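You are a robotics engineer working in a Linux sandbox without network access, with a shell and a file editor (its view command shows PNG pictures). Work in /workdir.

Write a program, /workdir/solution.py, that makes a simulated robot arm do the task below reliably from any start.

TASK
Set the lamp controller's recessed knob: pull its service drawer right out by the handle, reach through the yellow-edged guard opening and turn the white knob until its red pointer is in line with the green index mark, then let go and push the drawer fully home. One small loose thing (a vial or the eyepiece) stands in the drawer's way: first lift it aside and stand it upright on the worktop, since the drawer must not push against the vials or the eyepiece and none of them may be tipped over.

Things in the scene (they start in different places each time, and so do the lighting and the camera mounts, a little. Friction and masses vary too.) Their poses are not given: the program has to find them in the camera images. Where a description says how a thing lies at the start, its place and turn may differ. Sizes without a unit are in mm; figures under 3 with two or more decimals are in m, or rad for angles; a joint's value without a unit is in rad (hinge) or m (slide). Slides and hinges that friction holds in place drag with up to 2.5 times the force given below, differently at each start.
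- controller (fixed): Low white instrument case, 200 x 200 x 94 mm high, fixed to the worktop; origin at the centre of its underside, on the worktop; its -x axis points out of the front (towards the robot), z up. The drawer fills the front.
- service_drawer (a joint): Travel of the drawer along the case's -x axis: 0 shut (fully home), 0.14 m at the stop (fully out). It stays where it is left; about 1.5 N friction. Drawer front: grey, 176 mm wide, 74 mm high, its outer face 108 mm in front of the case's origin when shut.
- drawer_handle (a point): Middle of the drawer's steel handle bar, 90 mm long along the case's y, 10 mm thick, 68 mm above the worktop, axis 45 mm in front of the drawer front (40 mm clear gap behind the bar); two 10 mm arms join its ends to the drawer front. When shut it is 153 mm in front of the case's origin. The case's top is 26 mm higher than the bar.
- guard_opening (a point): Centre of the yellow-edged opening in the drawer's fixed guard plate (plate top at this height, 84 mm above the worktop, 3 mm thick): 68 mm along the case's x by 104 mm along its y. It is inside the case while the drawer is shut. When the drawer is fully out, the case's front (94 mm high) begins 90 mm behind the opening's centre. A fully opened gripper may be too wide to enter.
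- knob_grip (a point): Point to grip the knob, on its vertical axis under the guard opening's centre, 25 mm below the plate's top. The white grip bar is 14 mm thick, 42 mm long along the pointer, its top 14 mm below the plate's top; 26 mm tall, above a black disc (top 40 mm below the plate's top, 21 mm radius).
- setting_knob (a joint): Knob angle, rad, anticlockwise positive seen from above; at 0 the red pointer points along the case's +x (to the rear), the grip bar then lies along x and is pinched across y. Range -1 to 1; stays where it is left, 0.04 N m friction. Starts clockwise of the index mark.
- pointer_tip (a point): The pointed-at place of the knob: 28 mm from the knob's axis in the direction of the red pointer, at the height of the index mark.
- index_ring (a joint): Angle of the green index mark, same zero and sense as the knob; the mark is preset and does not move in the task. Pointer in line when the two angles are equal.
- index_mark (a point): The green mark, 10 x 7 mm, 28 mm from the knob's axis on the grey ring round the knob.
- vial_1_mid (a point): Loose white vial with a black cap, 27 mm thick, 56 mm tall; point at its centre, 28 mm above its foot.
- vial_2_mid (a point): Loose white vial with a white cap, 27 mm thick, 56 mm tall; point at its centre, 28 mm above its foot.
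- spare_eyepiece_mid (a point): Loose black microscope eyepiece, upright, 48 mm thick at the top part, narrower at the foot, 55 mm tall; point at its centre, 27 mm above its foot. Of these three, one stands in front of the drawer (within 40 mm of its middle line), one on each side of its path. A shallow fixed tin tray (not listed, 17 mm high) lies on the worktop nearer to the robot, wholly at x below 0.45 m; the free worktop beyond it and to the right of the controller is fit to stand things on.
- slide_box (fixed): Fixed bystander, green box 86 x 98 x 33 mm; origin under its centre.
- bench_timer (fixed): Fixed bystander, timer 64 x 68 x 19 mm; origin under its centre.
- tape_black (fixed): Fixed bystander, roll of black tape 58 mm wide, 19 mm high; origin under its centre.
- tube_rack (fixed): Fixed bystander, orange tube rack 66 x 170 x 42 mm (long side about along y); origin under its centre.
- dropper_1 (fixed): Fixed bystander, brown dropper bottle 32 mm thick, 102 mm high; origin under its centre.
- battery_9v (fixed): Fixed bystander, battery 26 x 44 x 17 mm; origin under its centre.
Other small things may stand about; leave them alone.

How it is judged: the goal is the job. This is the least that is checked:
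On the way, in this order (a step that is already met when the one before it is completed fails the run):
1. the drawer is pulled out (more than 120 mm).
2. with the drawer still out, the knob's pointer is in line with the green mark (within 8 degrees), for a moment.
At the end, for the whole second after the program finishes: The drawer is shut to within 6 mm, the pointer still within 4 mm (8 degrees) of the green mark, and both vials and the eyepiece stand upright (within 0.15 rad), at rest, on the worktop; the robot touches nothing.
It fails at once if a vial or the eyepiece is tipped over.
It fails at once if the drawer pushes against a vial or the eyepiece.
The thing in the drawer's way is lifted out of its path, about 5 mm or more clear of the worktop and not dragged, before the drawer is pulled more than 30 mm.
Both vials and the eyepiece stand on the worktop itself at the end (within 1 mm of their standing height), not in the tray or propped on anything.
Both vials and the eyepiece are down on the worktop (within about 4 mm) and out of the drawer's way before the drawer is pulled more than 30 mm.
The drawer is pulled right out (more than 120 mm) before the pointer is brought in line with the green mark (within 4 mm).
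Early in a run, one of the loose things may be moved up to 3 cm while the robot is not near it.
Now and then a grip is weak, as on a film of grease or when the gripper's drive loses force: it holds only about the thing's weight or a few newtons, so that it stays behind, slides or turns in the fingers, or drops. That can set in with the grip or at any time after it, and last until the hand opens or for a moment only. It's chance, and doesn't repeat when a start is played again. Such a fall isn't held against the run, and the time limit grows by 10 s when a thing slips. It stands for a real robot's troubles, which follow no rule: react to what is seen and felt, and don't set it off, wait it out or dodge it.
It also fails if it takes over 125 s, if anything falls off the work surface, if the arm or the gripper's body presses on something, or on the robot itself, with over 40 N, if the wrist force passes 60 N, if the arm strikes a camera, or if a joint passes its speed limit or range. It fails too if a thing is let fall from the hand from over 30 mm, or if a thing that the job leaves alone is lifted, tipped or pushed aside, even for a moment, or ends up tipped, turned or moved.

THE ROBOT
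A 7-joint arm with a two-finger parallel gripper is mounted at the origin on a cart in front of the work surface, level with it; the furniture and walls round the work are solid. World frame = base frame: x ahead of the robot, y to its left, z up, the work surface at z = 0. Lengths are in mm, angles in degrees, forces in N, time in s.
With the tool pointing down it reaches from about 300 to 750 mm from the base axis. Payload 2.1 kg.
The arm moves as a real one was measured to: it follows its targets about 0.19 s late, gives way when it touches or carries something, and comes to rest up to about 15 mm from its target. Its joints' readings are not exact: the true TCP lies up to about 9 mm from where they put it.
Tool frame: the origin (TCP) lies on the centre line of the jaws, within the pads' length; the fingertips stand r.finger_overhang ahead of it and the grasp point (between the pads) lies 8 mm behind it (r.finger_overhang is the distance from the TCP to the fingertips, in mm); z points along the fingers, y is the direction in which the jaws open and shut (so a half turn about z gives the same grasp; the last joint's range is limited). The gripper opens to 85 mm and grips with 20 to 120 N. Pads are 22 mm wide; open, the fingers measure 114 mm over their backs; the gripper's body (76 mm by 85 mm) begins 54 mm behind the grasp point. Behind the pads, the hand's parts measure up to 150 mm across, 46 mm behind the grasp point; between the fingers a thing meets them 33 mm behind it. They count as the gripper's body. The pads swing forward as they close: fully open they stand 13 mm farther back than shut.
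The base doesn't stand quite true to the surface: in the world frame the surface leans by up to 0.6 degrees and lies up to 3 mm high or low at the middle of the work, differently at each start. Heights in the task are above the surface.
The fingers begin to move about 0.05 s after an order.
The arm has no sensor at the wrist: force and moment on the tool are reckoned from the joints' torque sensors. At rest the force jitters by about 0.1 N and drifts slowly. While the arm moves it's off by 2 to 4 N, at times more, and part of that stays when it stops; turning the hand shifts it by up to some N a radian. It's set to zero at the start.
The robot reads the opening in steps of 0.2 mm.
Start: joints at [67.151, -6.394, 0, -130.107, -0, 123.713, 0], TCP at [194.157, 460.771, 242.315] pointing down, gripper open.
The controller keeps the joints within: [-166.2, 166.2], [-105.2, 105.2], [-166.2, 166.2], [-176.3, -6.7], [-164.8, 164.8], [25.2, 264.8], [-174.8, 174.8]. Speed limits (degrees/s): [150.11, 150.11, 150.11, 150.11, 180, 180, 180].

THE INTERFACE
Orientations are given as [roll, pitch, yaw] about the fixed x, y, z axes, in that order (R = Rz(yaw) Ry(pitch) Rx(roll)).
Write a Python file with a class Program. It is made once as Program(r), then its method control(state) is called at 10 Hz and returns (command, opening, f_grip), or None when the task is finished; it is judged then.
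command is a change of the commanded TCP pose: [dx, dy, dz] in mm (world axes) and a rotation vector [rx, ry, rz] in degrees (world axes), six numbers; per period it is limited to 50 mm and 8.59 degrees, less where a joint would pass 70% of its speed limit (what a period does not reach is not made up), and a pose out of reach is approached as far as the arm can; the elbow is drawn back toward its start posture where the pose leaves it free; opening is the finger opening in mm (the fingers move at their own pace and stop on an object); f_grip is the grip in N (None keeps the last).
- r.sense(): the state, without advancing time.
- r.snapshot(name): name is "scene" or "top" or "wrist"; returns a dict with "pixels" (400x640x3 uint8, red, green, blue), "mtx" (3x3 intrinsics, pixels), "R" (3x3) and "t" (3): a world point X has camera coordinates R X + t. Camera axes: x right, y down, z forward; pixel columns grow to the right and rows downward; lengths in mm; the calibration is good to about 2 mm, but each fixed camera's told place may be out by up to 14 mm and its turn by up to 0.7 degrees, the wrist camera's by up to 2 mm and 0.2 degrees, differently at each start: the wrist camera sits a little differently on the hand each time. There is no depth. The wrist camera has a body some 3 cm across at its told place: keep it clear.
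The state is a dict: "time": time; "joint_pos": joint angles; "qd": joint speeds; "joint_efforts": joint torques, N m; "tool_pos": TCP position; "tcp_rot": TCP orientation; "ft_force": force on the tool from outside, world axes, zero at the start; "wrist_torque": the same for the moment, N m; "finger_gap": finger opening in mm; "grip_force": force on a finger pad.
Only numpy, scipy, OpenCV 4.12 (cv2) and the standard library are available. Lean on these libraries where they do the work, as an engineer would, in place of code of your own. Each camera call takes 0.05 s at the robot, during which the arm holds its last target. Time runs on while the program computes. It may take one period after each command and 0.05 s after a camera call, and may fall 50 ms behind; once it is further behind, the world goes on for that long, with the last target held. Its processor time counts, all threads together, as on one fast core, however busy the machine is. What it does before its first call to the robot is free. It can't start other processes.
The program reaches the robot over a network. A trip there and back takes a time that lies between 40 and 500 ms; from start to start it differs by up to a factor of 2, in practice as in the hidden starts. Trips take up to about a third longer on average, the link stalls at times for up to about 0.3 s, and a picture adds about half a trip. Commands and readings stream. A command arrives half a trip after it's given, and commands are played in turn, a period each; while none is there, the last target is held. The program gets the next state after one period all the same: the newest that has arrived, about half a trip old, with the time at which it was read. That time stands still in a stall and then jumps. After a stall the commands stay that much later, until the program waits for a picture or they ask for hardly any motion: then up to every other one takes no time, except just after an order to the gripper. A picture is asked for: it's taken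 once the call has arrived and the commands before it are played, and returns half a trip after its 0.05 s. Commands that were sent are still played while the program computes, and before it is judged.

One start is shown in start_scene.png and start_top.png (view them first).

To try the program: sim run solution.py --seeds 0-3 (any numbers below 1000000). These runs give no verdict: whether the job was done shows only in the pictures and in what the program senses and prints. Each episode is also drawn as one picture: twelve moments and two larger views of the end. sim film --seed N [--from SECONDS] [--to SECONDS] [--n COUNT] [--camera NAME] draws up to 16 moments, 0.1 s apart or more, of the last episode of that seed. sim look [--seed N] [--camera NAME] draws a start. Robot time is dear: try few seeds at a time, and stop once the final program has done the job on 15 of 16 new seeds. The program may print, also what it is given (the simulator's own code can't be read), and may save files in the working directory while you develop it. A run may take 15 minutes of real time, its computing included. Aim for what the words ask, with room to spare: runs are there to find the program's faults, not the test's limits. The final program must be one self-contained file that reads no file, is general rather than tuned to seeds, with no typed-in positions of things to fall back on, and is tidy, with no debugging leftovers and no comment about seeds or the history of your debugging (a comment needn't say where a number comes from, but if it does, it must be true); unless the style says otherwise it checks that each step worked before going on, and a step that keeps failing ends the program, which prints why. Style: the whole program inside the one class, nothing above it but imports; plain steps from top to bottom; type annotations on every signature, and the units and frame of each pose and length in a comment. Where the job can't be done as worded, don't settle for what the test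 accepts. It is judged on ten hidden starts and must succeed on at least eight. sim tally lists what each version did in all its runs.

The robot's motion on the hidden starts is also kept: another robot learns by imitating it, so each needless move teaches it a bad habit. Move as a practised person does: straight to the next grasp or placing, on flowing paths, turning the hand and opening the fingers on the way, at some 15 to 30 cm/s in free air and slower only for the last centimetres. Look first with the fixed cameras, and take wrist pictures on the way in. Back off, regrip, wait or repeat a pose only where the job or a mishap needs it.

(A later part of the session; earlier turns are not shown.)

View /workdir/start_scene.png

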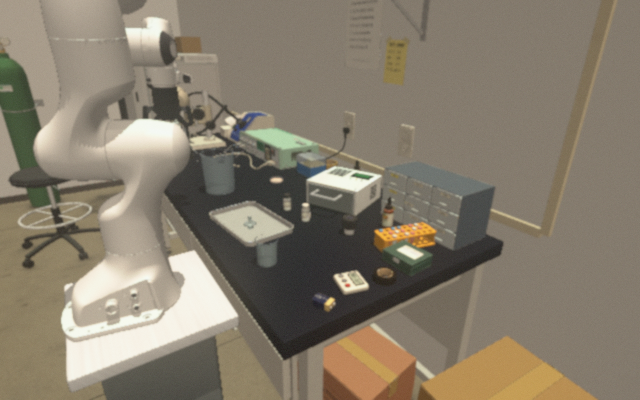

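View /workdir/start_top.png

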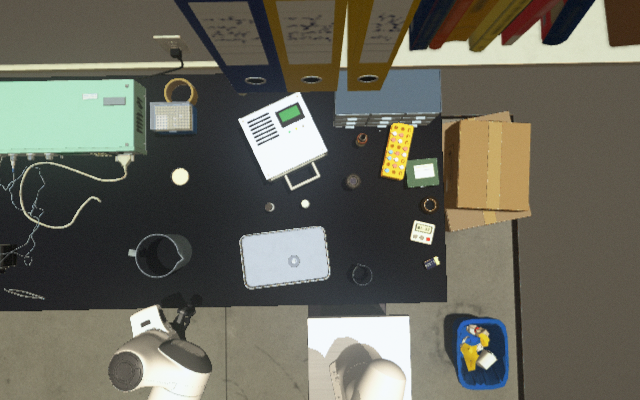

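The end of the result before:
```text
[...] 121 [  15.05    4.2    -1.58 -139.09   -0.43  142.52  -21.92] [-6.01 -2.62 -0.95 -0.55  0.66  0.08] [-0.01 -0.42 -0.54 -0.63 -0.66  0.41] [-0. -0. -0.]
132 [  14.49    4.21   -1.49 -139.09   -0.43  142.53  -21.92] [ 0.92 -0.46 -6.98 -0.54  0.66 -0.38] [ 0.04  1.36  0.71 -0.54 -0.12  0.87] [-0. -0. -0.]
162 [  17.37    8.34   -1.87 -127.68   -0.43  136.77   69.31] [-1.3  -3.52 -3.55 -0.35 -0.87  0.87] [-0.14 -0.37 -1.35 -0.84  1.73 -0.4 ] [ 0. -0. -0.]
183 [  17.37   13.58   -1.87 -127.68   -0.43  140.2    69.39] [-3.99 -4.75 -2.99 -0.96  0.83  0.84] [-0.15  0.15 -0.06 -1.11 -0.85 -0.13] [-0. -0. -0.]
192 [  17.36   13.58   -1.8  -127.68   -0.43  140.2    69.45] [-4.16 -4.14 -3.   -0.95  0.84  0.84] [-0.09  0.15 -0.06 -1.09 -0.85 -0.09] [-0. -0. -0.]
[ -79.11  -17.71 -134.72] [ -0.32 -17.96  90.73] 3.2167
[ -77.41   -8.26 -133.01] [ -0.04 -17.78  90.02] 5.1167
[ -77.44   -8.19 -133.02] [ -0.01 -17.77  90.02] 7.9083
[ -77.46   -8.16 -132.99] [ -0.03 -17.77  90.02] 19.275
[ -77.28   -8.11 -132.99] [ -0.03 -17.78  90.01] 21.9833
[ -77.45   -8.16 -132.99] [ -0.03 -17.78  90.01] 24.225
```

```bash
cd /workdir; cat > an2.py <<'E'
import pickle,glob,numpy as np,cv2
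def rect(c,z,x0,x1,y0,y1,s):
    K,R,t=[np.array(c[k]) for k in('mtx','R','t')]
    H=K@np.c_[R[:,0]*s,R[:,1]*s,R@[x0,y0,z]+t]
    return cv2.warpPerspective(c['pixels'],H,(int((x1-x0)/s),int((y1-y0)/s)),flags=cv2.WARP_INVERSE_MAP|cv2.INTER_CUBIC)
rows=[]
for f in sorted(glob.glob('d/e_*')):
    log,pics=pickle.load(open(f,'rb'))
    p=pics[3]['pixels']
    g=(255*(p/255.)**.5).astype(np.uint8)
    rows.append(cv2.resize(g[190:400,:,::-1],None,fx=3,fy=3,interpolation=cv2.INTER_CUBIC))
cv2.imwrite('d/m.png',np.vstack(rows))
E
python3 an2.py
```

View /workdir/d/m.png

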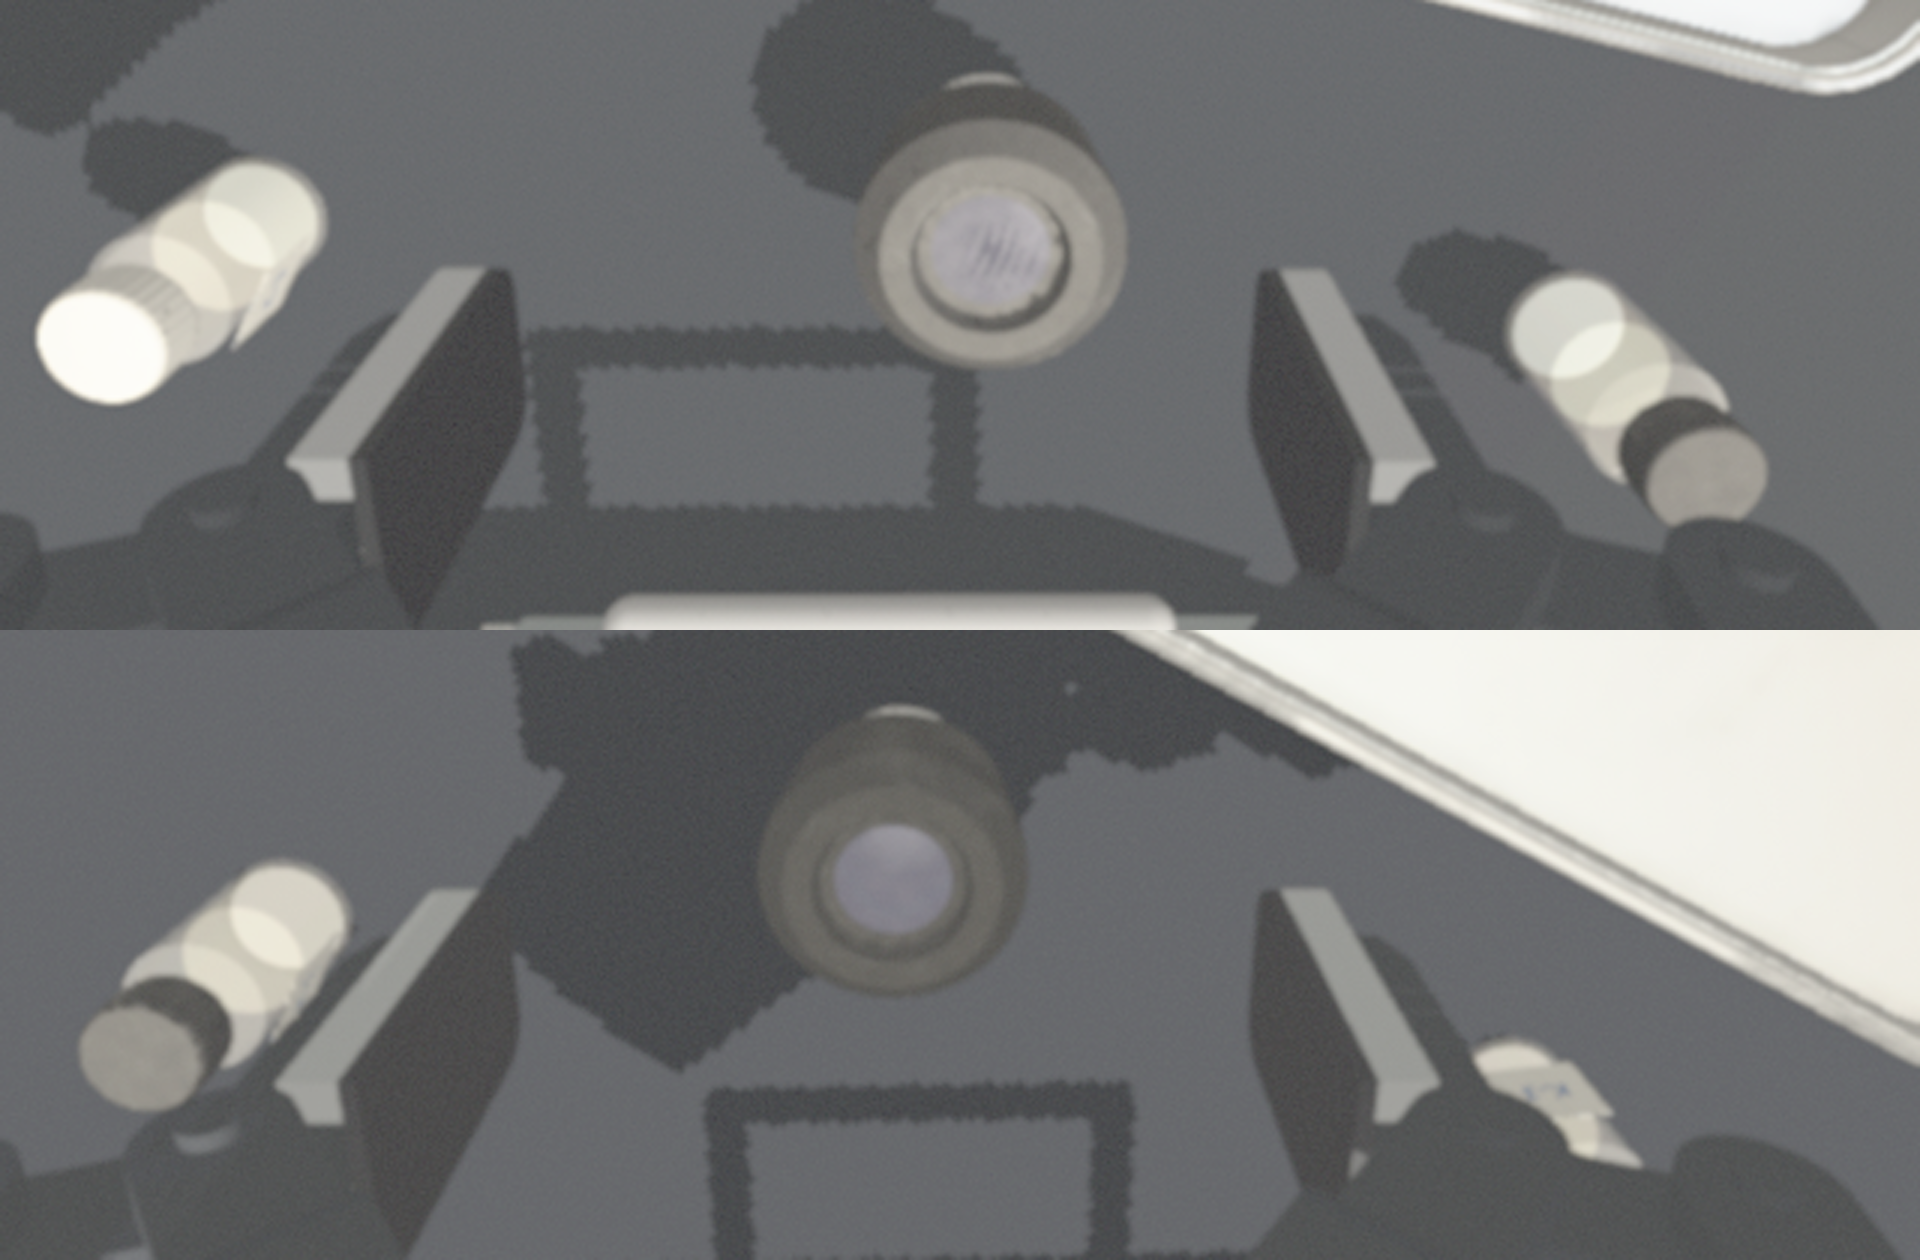

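```bash
cd /workdir; cat > vis.py <<'E'
import numpy as np,cv2,time
from scipy.optimize import minimize
from scipy.ndimage import map_coordinates
def proj(c,X):
    u=(X@c['R'].T+c['t'])@c['mtx'].T; return u[...,:2]/u[...,2:]
def eye(c): return -c['R'].T@c['t']
def prep(c): 
    c['g']=cv2.GaussianBlur(np.sqrt(c['pixels'].astype(np.float32)),(0,0),.7); return c
def samp(c,X):
    u=proj(c,X).astype(np.float32).reshape(-1,X.shape[-2],2)
    return cv2.remap(c['g'],u,None,cv2.INTER_LINEAR,borderMode=cv2.BORDER_REPLICATE)
def rod(c,a,b,r,n):
    P=np.linspace(a,b,n); N=np.cross(np.array(b)-a,P-eye(c)); N/=np.linalg.norm(N,axis=1)[:,None]
    return np.r_[P+r*N,P-r*N],np.r_[N,-N]
def ring(p,r,n=32):
    a=np.arange(n)*2*np.pi/n; N=np.c_[np.cos(a),np.sin(a),0*a]; return p+r*N,N
def Rz(d):
    c,s=np.cos(np.radians(d)),np.sin(np.radians(d)); return np.array([[c,-s,0],[s,c,0],[0,0,1]])
def score(c,P,N,w,signed):
    d=samp(c,P-w*N)-samp(c,P+w*N)
    d=d.mean(-1) if signed else np.linalg.norm(d,axis=-1)
    return (np.sign(d)*np.log1p(np.abs(d)/.5)).mean(-1)
def handle(c,p,yaw,h=45):
    R=Rz(yaw)
    m=[rod(c,p+R@a,p+R@b,5,n) for a,b,n in (([0,-36,0],[0,36,0],16),([9,h,0],[36,h,0],10),([9,-h,0],[36,-h,0],10))]
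    return np.concatenate([k[0] for k in m]),np.concatenate([k[1] for k in m])
def grid(r,s):
    g=np.arange(-r,r+.1,s); return np.array([[x,y,0] for x in g for y in g])
def fith(c,p,yaw,h=45):
    G=grid(50,2.5); P,N=handle(c,p,yaw,h); s=score(c,P+G[:,None],N,3,1); p=p+G[s.argmax()]
    for w in (2.5,1.):
        P,N=handle(c,p,yaw,h); v=(p-eye(c));v/=v[2]
        f=lambda x:-score(c,(P-p)@Rz(x[3]).T+p+[x[0],x[1],0]+x[2]*v,N,w,1)[0]
        r=minimize(f,np.zeros(4),method='Nelder-Mead',options=dict(initial_simplex=np.r_[np.zeros((1,4)),np.diag([1,1,4,1.])],xatol=.05,fatol=1e-3))
        p=p+[*r.x[:2],0]+r.x[2]*v; yaw+=r.x[3]
    return p,yaw,-r.fun
E
cat > an3.py <<'E'
from vis import *
import pickle,glob
np.set_printoptions(precision=2,suppress=True,linewidth=200)
for f,o,th in zip(sorted(glob.glob('d/e_*')),([679.6,255.4],[651.2,236.9]),(20.3,35.7)):
    log,pics=pickle.load(open(f,'rb'))
    p0=np.r_[o,68]+Rz(th)@[-135,0,0];print(p0)
    for i in (1,2,4,5):
      for h in (45,):
        c=prep(pics[i]); t=time.time(); print(i,h,*fith(c,p0,th,h),eye(c),time.time()-t)
    # circle radii
    for i in (2,3):
        c=prep(pics[i]); G=grid(200,1.5)[::1]; pc=np.r_[o,55]+Rz(th)@[-210,0,0]
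        G=G[np.abs((G@Rz(th))[:,0])<60]
        for r in (9.5,10,10.5,11,11.5,12,19,20,21,23,24):
            P,N=ring(pc,r); s=score(c,P+G[:,None],N,1,0); out=[]
            for k in range(3):
                j=s.argmax(); out+=[*(pc+G[j])[:2],s[j]]; s[np.linalg.norm(G-G[j],axis=1)<45]=0
            print(i,r,np.array(out))
E
python3 an3.py
```

```text
[552.98 208.56  68.  ]
1 45 [558.41 202.75  70.76] 20.592016013023215 2.21372389793396 [386.43 159.21 333.05] 0.11479020118713379
2 45 [558.41 202.81  70.33] 20.874868216249514 2.2505369186401367 [393.9  155.95 331.81] 0.09354925155639648
4 45 [557.37 199.99  68.52] 19.574429876767816 1.9196114540100098 [512.71 274.28 278.69] 0.09934759140014648
5 45 [563.04 194.9   43.31] 24.02989721045778 1.5877031087875366 [513.46 275.39 235.07] 0.09449625015258789
2 9.5 [474.64 303.54   2.08 534.64  72.54   1.86 402.64 326.04   1.5 ]
2 10 [474.64 303.54   2.33 563.14  56.04   2.16 404.14 324.54   1.39]
2 10.5 [563.14  56.04   2.55 474.64 303.54   2.43 492.64 198.54   1.5 ]
2 11 [563.14  56.04   2.78 474.64 303.54   2.4  492.64 197.04   1.69]
2 11.5 [563.14  56.04   2.84 474.64 303.54   2.23 492.64 197.04   1.82]
2 12 [563.14  56.04   2.72 476.14 306.54   2.01 492.64 197.04   1.82]
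2 19 [492.64 197.04   1.77 399.64 315.54   1.38 470.14 312.54   1.18]
2 20 [494.14 198.54   1.67 399.64 314.04   1.36 485.14 305.04   1.2 ]
2 21 [492.64 200.04   1.55 398.14 314.04   1.38 485.14 303.54   1.26]
2 23 [489.64 197.04   1.51 398.14 311.04   1.32 545.14  57.54   1.14]
2 24 [491.14 197.04   1.48 396.64 311.04   1.39 492.64 318.54   1.14]
3 9.5 [468.64 296.04   2.5  527.14  78.54   2.27 495.64 201.54   1.45]
3 10 [468.64 296.04   2.57 527.14  80.04   2.35 389.14 321.54   1.5 ]
3 10.5 [563.14  57.54   2.64 468.64 296.04   2.46 491.14 198.54   1.6 ]
3 11 [563.14  57.54   2.88 468.64 296.04   2.18 491.14 198.54   1.79]
3 11.5 [563.14  57.54   2.9  474.64 308.04   1.93 491.14 198.54   1.9 ]
3 12 [561.64  57.54   2.72 470.14 299.04   1.84 491.14 198.54   1.83]
3 19 [491.14 198.54   1.87 477.64 299.04   1.37 533.14  69.54   1.31]
3 20 [492.64 198.54   1.8  534.64  66.54   1.29 479.14 299.04   1.28]
3 21 [491.14 200.04   1.56 539.14  83.04   1.33 480.64 297.54   1.21]
3 23 [489.64 197.04   1.62 558.64  69.54   1.19 483.64 299.04   1.18]
3 24 [489.64 197.04   1.54 560.14  72.54   1.29 483.64 300.54   1.17]
[541.57 158.12  68.  ]
1 45 [555.94 168.61  69.39] 36.687245595900514 2.0668346881866455 [391.73  75.16 333.55] 0.05594325065612793
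2 45 [555.87 168.53  68.89] 36.514335927228515 2.0840442180633545 [399.66  69.69 332.23] 0.061133384704589844
4 45 [555.13 168.71  69.52] 36.008318299623866 2.1612389087677 [484.04 212.06 278.42] 0.07094001770019531
5 45 [558.15 168.78  56.2 ] 36.5701070209237 1.678405523300171 [485.21 212.53 234.41] 0.10589838027954102
2 9.5 [568.66  32.86   1.95 402.16 310.36   1.58 493.66 118.36   1.54]
2 10 [568.66  32.86   2.17 493.66 118.36   1.7  589.66 -66.14   1.58]
2 10.5 [568.66  32.86   2.25 493.66 118.36   1.75 589.66 -67.64   1.56]
2 11 [568.66  32.86   2.21 493.66 118.36   1.69 589.66 -67.64   1.65]
2 11.5 [568.66  32.86   2.05 589.66 -67.64   1.65 493.66 118.36   1.56]
2 12 [571.66  32.86   1.96 589.66 -69.14   1.57 495.16 118.36   1.38]
2 19 [420.16 107.86   1.4  397.66 301.36   1.31 574.66  38.86   1.26]
2 20 [418.66 107.86   1.46 397.66 299.86   1.32 598.66  37.36   1.29]
2 21 [417.16 107.86   1.42 397.66 298.36   1.31 598.66  37.36   1.23]
2 23 [415.66 109.36   1.4  396.16 296.86   1.27 493.66 116.86   1.  ]
2 24 [415.66 110.86   1.41 394.66 296.86   1.29 447.16 238.36   1.04]
3 9.5 [558.16  37.36   2.36 492.16 118.36   1.63 423.16  98.86   1.37]
3 10 [558.16  37.36   2.45 492.16 118.36   1.81 423.16 100.36   1.36]
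3 10.5 [558.16  37.36   2.38 492.16 118.36   1.81 423.16 100.36   1.37]
3 11 [558.16  37.36   2.16 492.16 118.36   1.69 423.16 101.86   1.33]
3 11.5 [600.16  28.36   1.9  492.16 119.86   1.56 423.16 101.86   1.38]
3 12 [561.16  37.36   1.87 421.66 101.86   1.37 493.66 119.86   1.36]
3 19 [565.66  43.36   1.6  417.16 107.86   1.51 439.66 184.36   1.24]
3 20 [415.66 107.86   1.47 567.16  43.36   1.39 441.16 211.36   1.15]
3 21 [415.66 109.36   1.5  570.16  41.86   1.31 441.16 211.36   1.24]
3 23 [414.16 110.86   1.46 439.66 215.86   1.2  492.16 118.36   1.12]
3 24 [412.66 110.86   1.48 439.66 215.86   1.24 571.66  47.86   1.05]
```

```bash
cd /workdir; cat > solution.py <<'E'
from typing import Generator, Iterator, Optional

import cv2
import numpy as np
from scipy import ndimage
from scipy.optimize import minimize
from scipy.spatial.transform import Rotation


class Program:
    """Clears the drawer's way, pulls the drawer, sets the knob and shuts the drawer.

    Units are mm, degrees, N and s. "World" is the robot's base frame. "Case" is the
    controller's frame: origin under its centre, -x out of the front, z up from the worktop.
    A pose is [x, y, z, yaw] of the TCP in the world, the tool pointing down.
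    """

    PERIOD = 0.1
    HANDLE = np.array([-153.0, 0.0, 68.0])
    OPENING = np.array([-50.0, 0.0, 84.0])
    TRAVEL = 140.0
    RADIUS = {"vial": 13.5, "eyepiece": 24.0}

    class Failed(Exception):
        """A step could not be done."""

    def __init__(self, r: object) -> None:
        self.r = r
        self.origin = np.zeros(3)
        self.yaw = 0.0

    @staticmethod
    def turn(angle: float) -> np.ndarray:
        c, s = np.cos(np.radians(angle)), np.sin(np.radians(angle))
        return np.array([[c, -s, 0.0], [s, c, 0.0], [0.0, 0.0, 1.0]])

    def to_world(self, point: np.ndarray) -> np.ndarray:
        return np.asarray(point) @ self.turn(self.yaw).T + self.origin

    def to_case(self, point: np.ndarray) -> np.ndarray:
        return (np.asarray(point) - self.origin) @ self.turn(self.yaw)

    def plan_view(self, picture: dict, corner: tuple, size: tuple, step: float) -> np.ndarray:
        axes = picture["R"] @ self.turn(self.yaw)[:, :2] * step
        homography = picture["mtx"] @ np.c_[axes, picture["R"] @ self.to_world(corner) + picture["t"]]
        return cv2.warpPerspective(picture["pixels"], homography, (int(size[0] / step), int(size[1] / step)),
                                   flags=cv2.WARP_INVERSE_MAP | cv2.INTER_LINEAR)

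    def find_case(self, top: dict) -> None:
        corner, step = np.array([300.0, -450.0, 94.0]), 2.0
        view = self.plan_view(top, corner, (700, 1000), step)
        white = (view.min(axis=2) > 140).astype(np.uint8)
        lids = cv2.morphologyEx(white, cv2.MORPH_OPEN, cv2.getStructuringElement(cv2.MORPH_ELLIPSE, (7, 7)))
        best = 0.0
        for outline in cv2.findContours(lids, cv2.RETR_EXTERNAL, cv2.CHAIN_APPROX_SIMPLE)[0]:
            centre, sides, angle = cv2.minAreaRect(outline)
            if np.abs(np.array(sides) * step - 203).max() > 20:
                continue
            origin = np.r_[corner[:2] + step * np.array(centre), 0.0]
            for yaw in angle + np.array([-180.0, -90.0, 0.0, 90.0]):
                bar = np.array([[[x, y, 0] for x in range(-162, -135, 3)] for y in range(-36, 37, 6)])
                cells = ((bar @ self.turn(yaw).T + origin - corner)[..., :2] / step).astype(np.float32)
                shown = cv2.remap(view.min(axis=2), cells, None, cv2.INTER_LINEAR).astype(float)
                ridge = np.median(shown.max(axis=1) - shown.min(axis=1))
                if ridge > best:
                    best, found = ridge, (origin, yaw)
        if best < 40:
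            raise self.Failed("the controller is not in the top picture")
        self.origin, self.yaw = found

    def find_things(self, top: dict) -> list:
        corner, step = np.array([-400.0, -300.0, 50.0]), 2.0
        view = cv2.GaussianBlur(self.plan_view(top, corner, (340, 600), step), (0, 0), 1.0)
        red = view[..., 0]
        worktop = cv2.medianBlur(cv2.morphologyEx(red, cv2.MORPH_OPEN, np.ones((5, 5))), 81)
        raised = ndimage.binary_fill_holes(red > worktop * 1.25 + 6)
        labels, count = ndimage.label(ndimage.binary_opening(raised, np.ones((3, 3))))
        things = []
        for label in range(1, count + 1):
            cells = np.argwhere(labels == label)[:, ::-1]
            centre, sides, _ = cv2.minAreaRect(cells.astype(np.float32))
            things.append((corner[:2] + step * np.array(centre), (np.array(sides) + 1) * step, view[labels==label].mean(0)))
        self.dbg = (view, raised)
        return things
E
cat > an4.py <<'E'
import pickle,glob,numpy as np,cv2
from solution import Program
np.set_printoptions(precision=0,suppress=True,linewidth=200)
c0=pickle.load(open(sorted(glob.glob('d/g_*'))[0],'rb'))['top']
o=[]
for f in ['start_top.png']+sorted(glob.glob('pics/look_*')):
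    c=dict(c0,pixels=cv2.imread(f)[...,::-1].copy())
    p=Program(None); p.find_case(c); print(f,p.origin,p.yaw)
    for t in p.find_things(c):
        if t[1].max()<90 and t[1].min()>12: print('   ',*t, p.to_world([*t[0],0]))
    o.append(np.hstack([p.dbg[0][...,::-1],np.dstack([p.dbg[1]*np.uint8(255)]*3)]))
while len(o)%5:o.append(o[0]*0)
cv2.imwrite('d/m.png',np.vstack([np.hstack(o[i:i+5]) for i in range(0,len(o),5)]))
E
for s in 11 12 13 14 15 16 17 18 19 20; do sim look --seed $s --camera top >/dev/null; done; python3 an4.py
```

View /workdir/d/m.png

```text
start_top.png [687. 215.   0.] 24.193206787109375
    [-286. -288.] [26. 30.] [ 98. 120.  90.] [ 544. -165.    0.]
    [ -83. -285.] [32. 32.] [156. 166. 165.] [728. -79.   0.]
    [-394. -251.] [24. 14.] [148. 147. 131.] [ 431. -175.    0.]
    [-102. -209.] [36. 43.] [88. 70. 54.] [680. -18.   0.]
    [-204. -133.] [44. 42.] [89. 83. 76.] [556.  10.   0.]
    [-205.   28.] [30. 32.] [168. 171. 161.] [489. 157.   0.]
    [-168.  128.] [30. 30.] [106. 105.  98.] [482. 263.   0.]
pics/look_1.png [668. 264.   0.] 20.772254943847656
    [-191. -291.] [20. 44.] [167. 135.  55.] [592. -76.   0.]
    [ -88. -254.] [37. 44.] [90. 70. 52.] [675.  -5.   0.]
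    [-194. -134.] [34. 34.] [162. 161. 150.] [534.  70.   0.]
    [-207.   19.] [44. 44.] [83. 79. 73.] [467. 208.   0.]
    [-168.  140.] [34. 34.] [101.  99.  89.] [461. 335.   0.]
pics/look_10.png [651. 276.   0.] 14.191097259521484
    [ -81. -282.] [38. 40.] [81. 64. 48.] [642. -17.   0.]
    [-181. -145.] [32. 32.] [88. 85. 76.] [511.  91.   0.]
    [-230.   33.] [36. 34.] [157. 155. 143.] [420. 252.   0.]
    [-139.  147.] [44. 48.] [76. 72. 68.] [481. 385.   0.]
pics/look_11.png [687. 248.   0.] 2.4895527362823486
    [-220. -143.] [32. 34.] [160. 161. 157.] [473.  96.   0.]
    [-215.  -22.] [34. 32.] [97. 96. 90.] [473. 217.   0.]
    [-135.  149.] [44. 44.] [85. 82. 79.] [546. 391.   0.]
    [-89. 280.] [38. 56.] [210. 208. 197.] [586. 524.   0.]
    [-306.  290.] [18. 70.] [63. 70. 71.] [369. 525.   0.]
pics/look_12.png [722. 221.   0.] 15.945395469665527
    [-392. -294.] [14. 18.] [169. 165. 151.] [ 426. -169.    0.]
    [ -73. -271.] [60. 24.] [160. 161. 149.] [727. -59.   0.]
    [-102. -220.] [36. 42.] [103.  84.  64.] [685. -18.   0.]
    [-224. -144.] [43. 42.] [88. 84. 79.] [546.  21.   0.]
    [-227.   32.] [30. 32.] [108. 107.  98.] [495. 190.   0.]
    [-141.  149.] [36. 36.] [173. 172. 161.] [546. 326.   0.]
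pics/look_13.png [673. 227.   0.] 22.96377182006836
    [-284. -291.] [20. 46.] [ 92. 116.  90.] [ 525. -151.    0.]
    [ -92. -287.] [28. 22.] [212. 208. 192.] [701. -73.   0.]
    [ -69. -212.] [58. 16.] [129. 126. 115.] [693.   5.   0.]
    [-113. -212.] [42. 40.] [102.  78.  58.] [652. -12.   0.]
    [-179. -134.] [34. 36.] [169. 166. 154.] [561.  34.   0.]
    [-211.    6.] [46. 48.] [83. 77. 71.] [477. 151.   0.]
    [-163.  140.] [34. 32.] [108. 103.  91.] [469. 293.   0.]
    [-356.  276.] [80. 41.] [195. 195. 183.] [238. 343.   0.]
pics/look_14.png [662. 241.   0.] 6.170175075531006
    [-184. -133.] [44. 42.] [101.  96.  91.] [494.  89.   0.]
    [-213.  -31.] [32. 32.] [176. 178. 176.] [454. 187.   0.]
    [-163.  147.] [36. 32.] [115. 114. 108.] [484. 370.   0.]
    [-73. 285.] [28. 24.] [192. 193. 182.] [559. 516.   0.]
pics/look_15.png [676. 207.   0.] 15.018359184265137
    [-368. -283.] [36. 66.] [200. 200. 189.] [ 394. -162.    0.]
    [ -72. -217.] [40. 22.] [96. 74. 52.] [662. -21.   0.]
    [-216. -133.] [32. 34.] [163. 165. 160.] [502.  23.   0.]
    [-208.  -38.] [30. 30.] [98. 96. 88.] [485. 116.   0.]
    [-172.  148.] [46. 46.] [86. 82. 76.] [471. 305.   0.]
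pics/look_16.png [678. 276.   0.] 32.07400131225586
    [-271. -279.] [84. 44.] [192. 155.  60.] [ 597. -104.    0.]
    [ -84. -234.] [78. 39.] [134. 139. 123.] [731.  33.   0.]
    [-151. -249.] [37. 43.] [86. 65. 48.] [683. -15.   0.]
    [-229. -127.] [32. 32.] [94. 91. 79.] [552.  47.   0.]
    [-225.   -9.] [32. 32.] [166. 164. 148.] [492. 149.   0.]
    [-146.  132.] [42. 42.] [88. 83. 74.] [484. 311.   0.]
pics/look_17.png [672. 291.   0.] 16.886791229248047
    [ -99. -287.] [28. 44.] [94. 74. 55.] [661. -12.   0.]
    [-153. -129.] [32. 32.] [97. 94. 82.] [563. 123.   0.]
    [-198.    4.] [34. 34.] [160. 158. 144.] [482. 237.   0.]
    [-155.  131.] [44. 44.] [74. 70. 65.] [486. 371.   0.]
    [-236.  290.] [18. 66.] [64. 70. 69.] [362. 500.   0.]
pics/look_18.png [686. 247.   0.] 3.468229293823242
    [-193. -136.] [30. 32.] [175. 173. 166.] [501. 100.   0.]
    [-216.   13.] [32. 30.] [116. 114. 105.] [469. 247.   0.]
    [-162.  150.] [42. 42.] [94. 88. 82.] [515. 387.   0.]
    [-104.  282.] [34. 58.] [210. 204. 187.] [565. 523.   0.]
    [-324.  289.] [20. 74.] [67. 73. 72.] [345. 516.   0.]
pics/look_19.png [668. 265.   0.] 32.106258392333984
    [-116. -284.] [34. 50.] [188. 188. 174.] [720. -37.   0.]
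    [-139. -222.] [38. 46.] [102.  82.  63.] [668.   3.   0.]
    [-202. -148.] [34. 34.] [172. 169. 158.] [575.  33.   0.]
    [-212.  -35.] [44. 42.] [91. 87. 81.] [507. 123.   0.]
    [-147.  136.] [34. 32.] [120. 117. 106.] [471. 302.   0.]
    [-319.  287.] [49. 26.] [236. 232. 220.] [245. 339.   0.]
pics/look_2.png [651. 259.   0.] 35.21759033203125
    [-337. -283.] [36. 52.] [ 88. 111.  90.] [ 539. -167.    0.]
    [ -78. -237.] [80. 40.] [146. 145. 137.] [724.  19.   0.]
    [-140. -237.] [39. 46.] [82. 65. 51.] [674. -16.   0.]
    [-194. -134.] [33. 34.] [88. 85. 79.] [570.  37.   0.]
    [-222.   -5.] [44. 46.] [73. 70. 67.] [473. 126.   0.]
    [-147.  128.] [34. 36.] [156. 153. 145.] [458. 278.   0.]
    [-392.  255.] [40. 18.] [136. 118.  94.] [184. 241.   0.]
pics/look_3.png [645. 252.   0.] 19.653825759887695
    [-384. -289.] [24. 34.] [184. 184. 176.] [ 381. -150.    0.]
    [-179. -290.] [22. 56.] [172. 149.  66.] [574. -82.   0.]
    [ -82. -238.] [39. 44.] [100.  78.  59.] [648.  -0.   0.]
    [-195. -134.] [34. 32.] [165. 167. 165.] [506.  60.   0.]
    [-211.  -11.] [32. 32.] [103. 101.  94.] [450. 170.   0.]
    [-140.  145.] [44. 46.] [96. 91. 85.] [464. 341.   0.]
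pics/look_4.png [675. 251.   0.] 12.724355697631836
    [-166. -291.] [20. 50.] [171. 149.  61.] [577. -70.   0.]
    [ -76. -251.] [40. 30.] [106.  79.  57.] [656. -11.   0.]
    [-189. -127.] [44. 46.] [97. 90. 81.] [519.  85.   0.]
    [-223.  -10.] [34. 32.] [164. 165. 162.] [460. 192.   0.]
    [-176.  147.] [36. 34.] [113. 110. 102.] [471. 355.   0.]
    [-68. 288.] [22. 14.] [163. 163. 152.] [545. 517.   0.]
pics/look_5.png [690. 249.   0.] 20.95577621459961
    [-109. -236.] [38. 40.] [85. 68. 54.] [673. -10.   0.]
    [-231. -125.] [32. 32.] [155. 156. 156.] [519.  50.   0.]
    [-195.   11.] [40. 40.] [87. 85. 84.] [504. 190.   0.]
    [-149.  127.] [32. 32.] [99. 97. 95.] [506. 315.   0.]
pics/look_6.png [689. 301.   0.] 14.03624439239502
    [ -78. -280.] [42. 34.] [100.  77.  58.] [681.  10.   0.]
    [-213. -143.] [32. 32.] [98. 95. 89.] [517. 111.   0.]
    [-221.   31.] [48. 44.] [87. 83. 79.] [467. 277.   0.]
    [-146.  141.] [40. 34.] [167. 167. 163.] [513. 402.   0.]
Traceback (most recent call last):
  File "/workdir/an4.py", line 8, in <module>
    p=Program(None); p.find_case(c); print(f,p.origin,p.yaw)
                     ~~~~~~~~~~~^^^
  File "/workdir/solution.py", line 68, in find_case
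    raise self.Failed("the controller is not in the top picture")
solution.Program.Failed: the controller is not in the top picture
```

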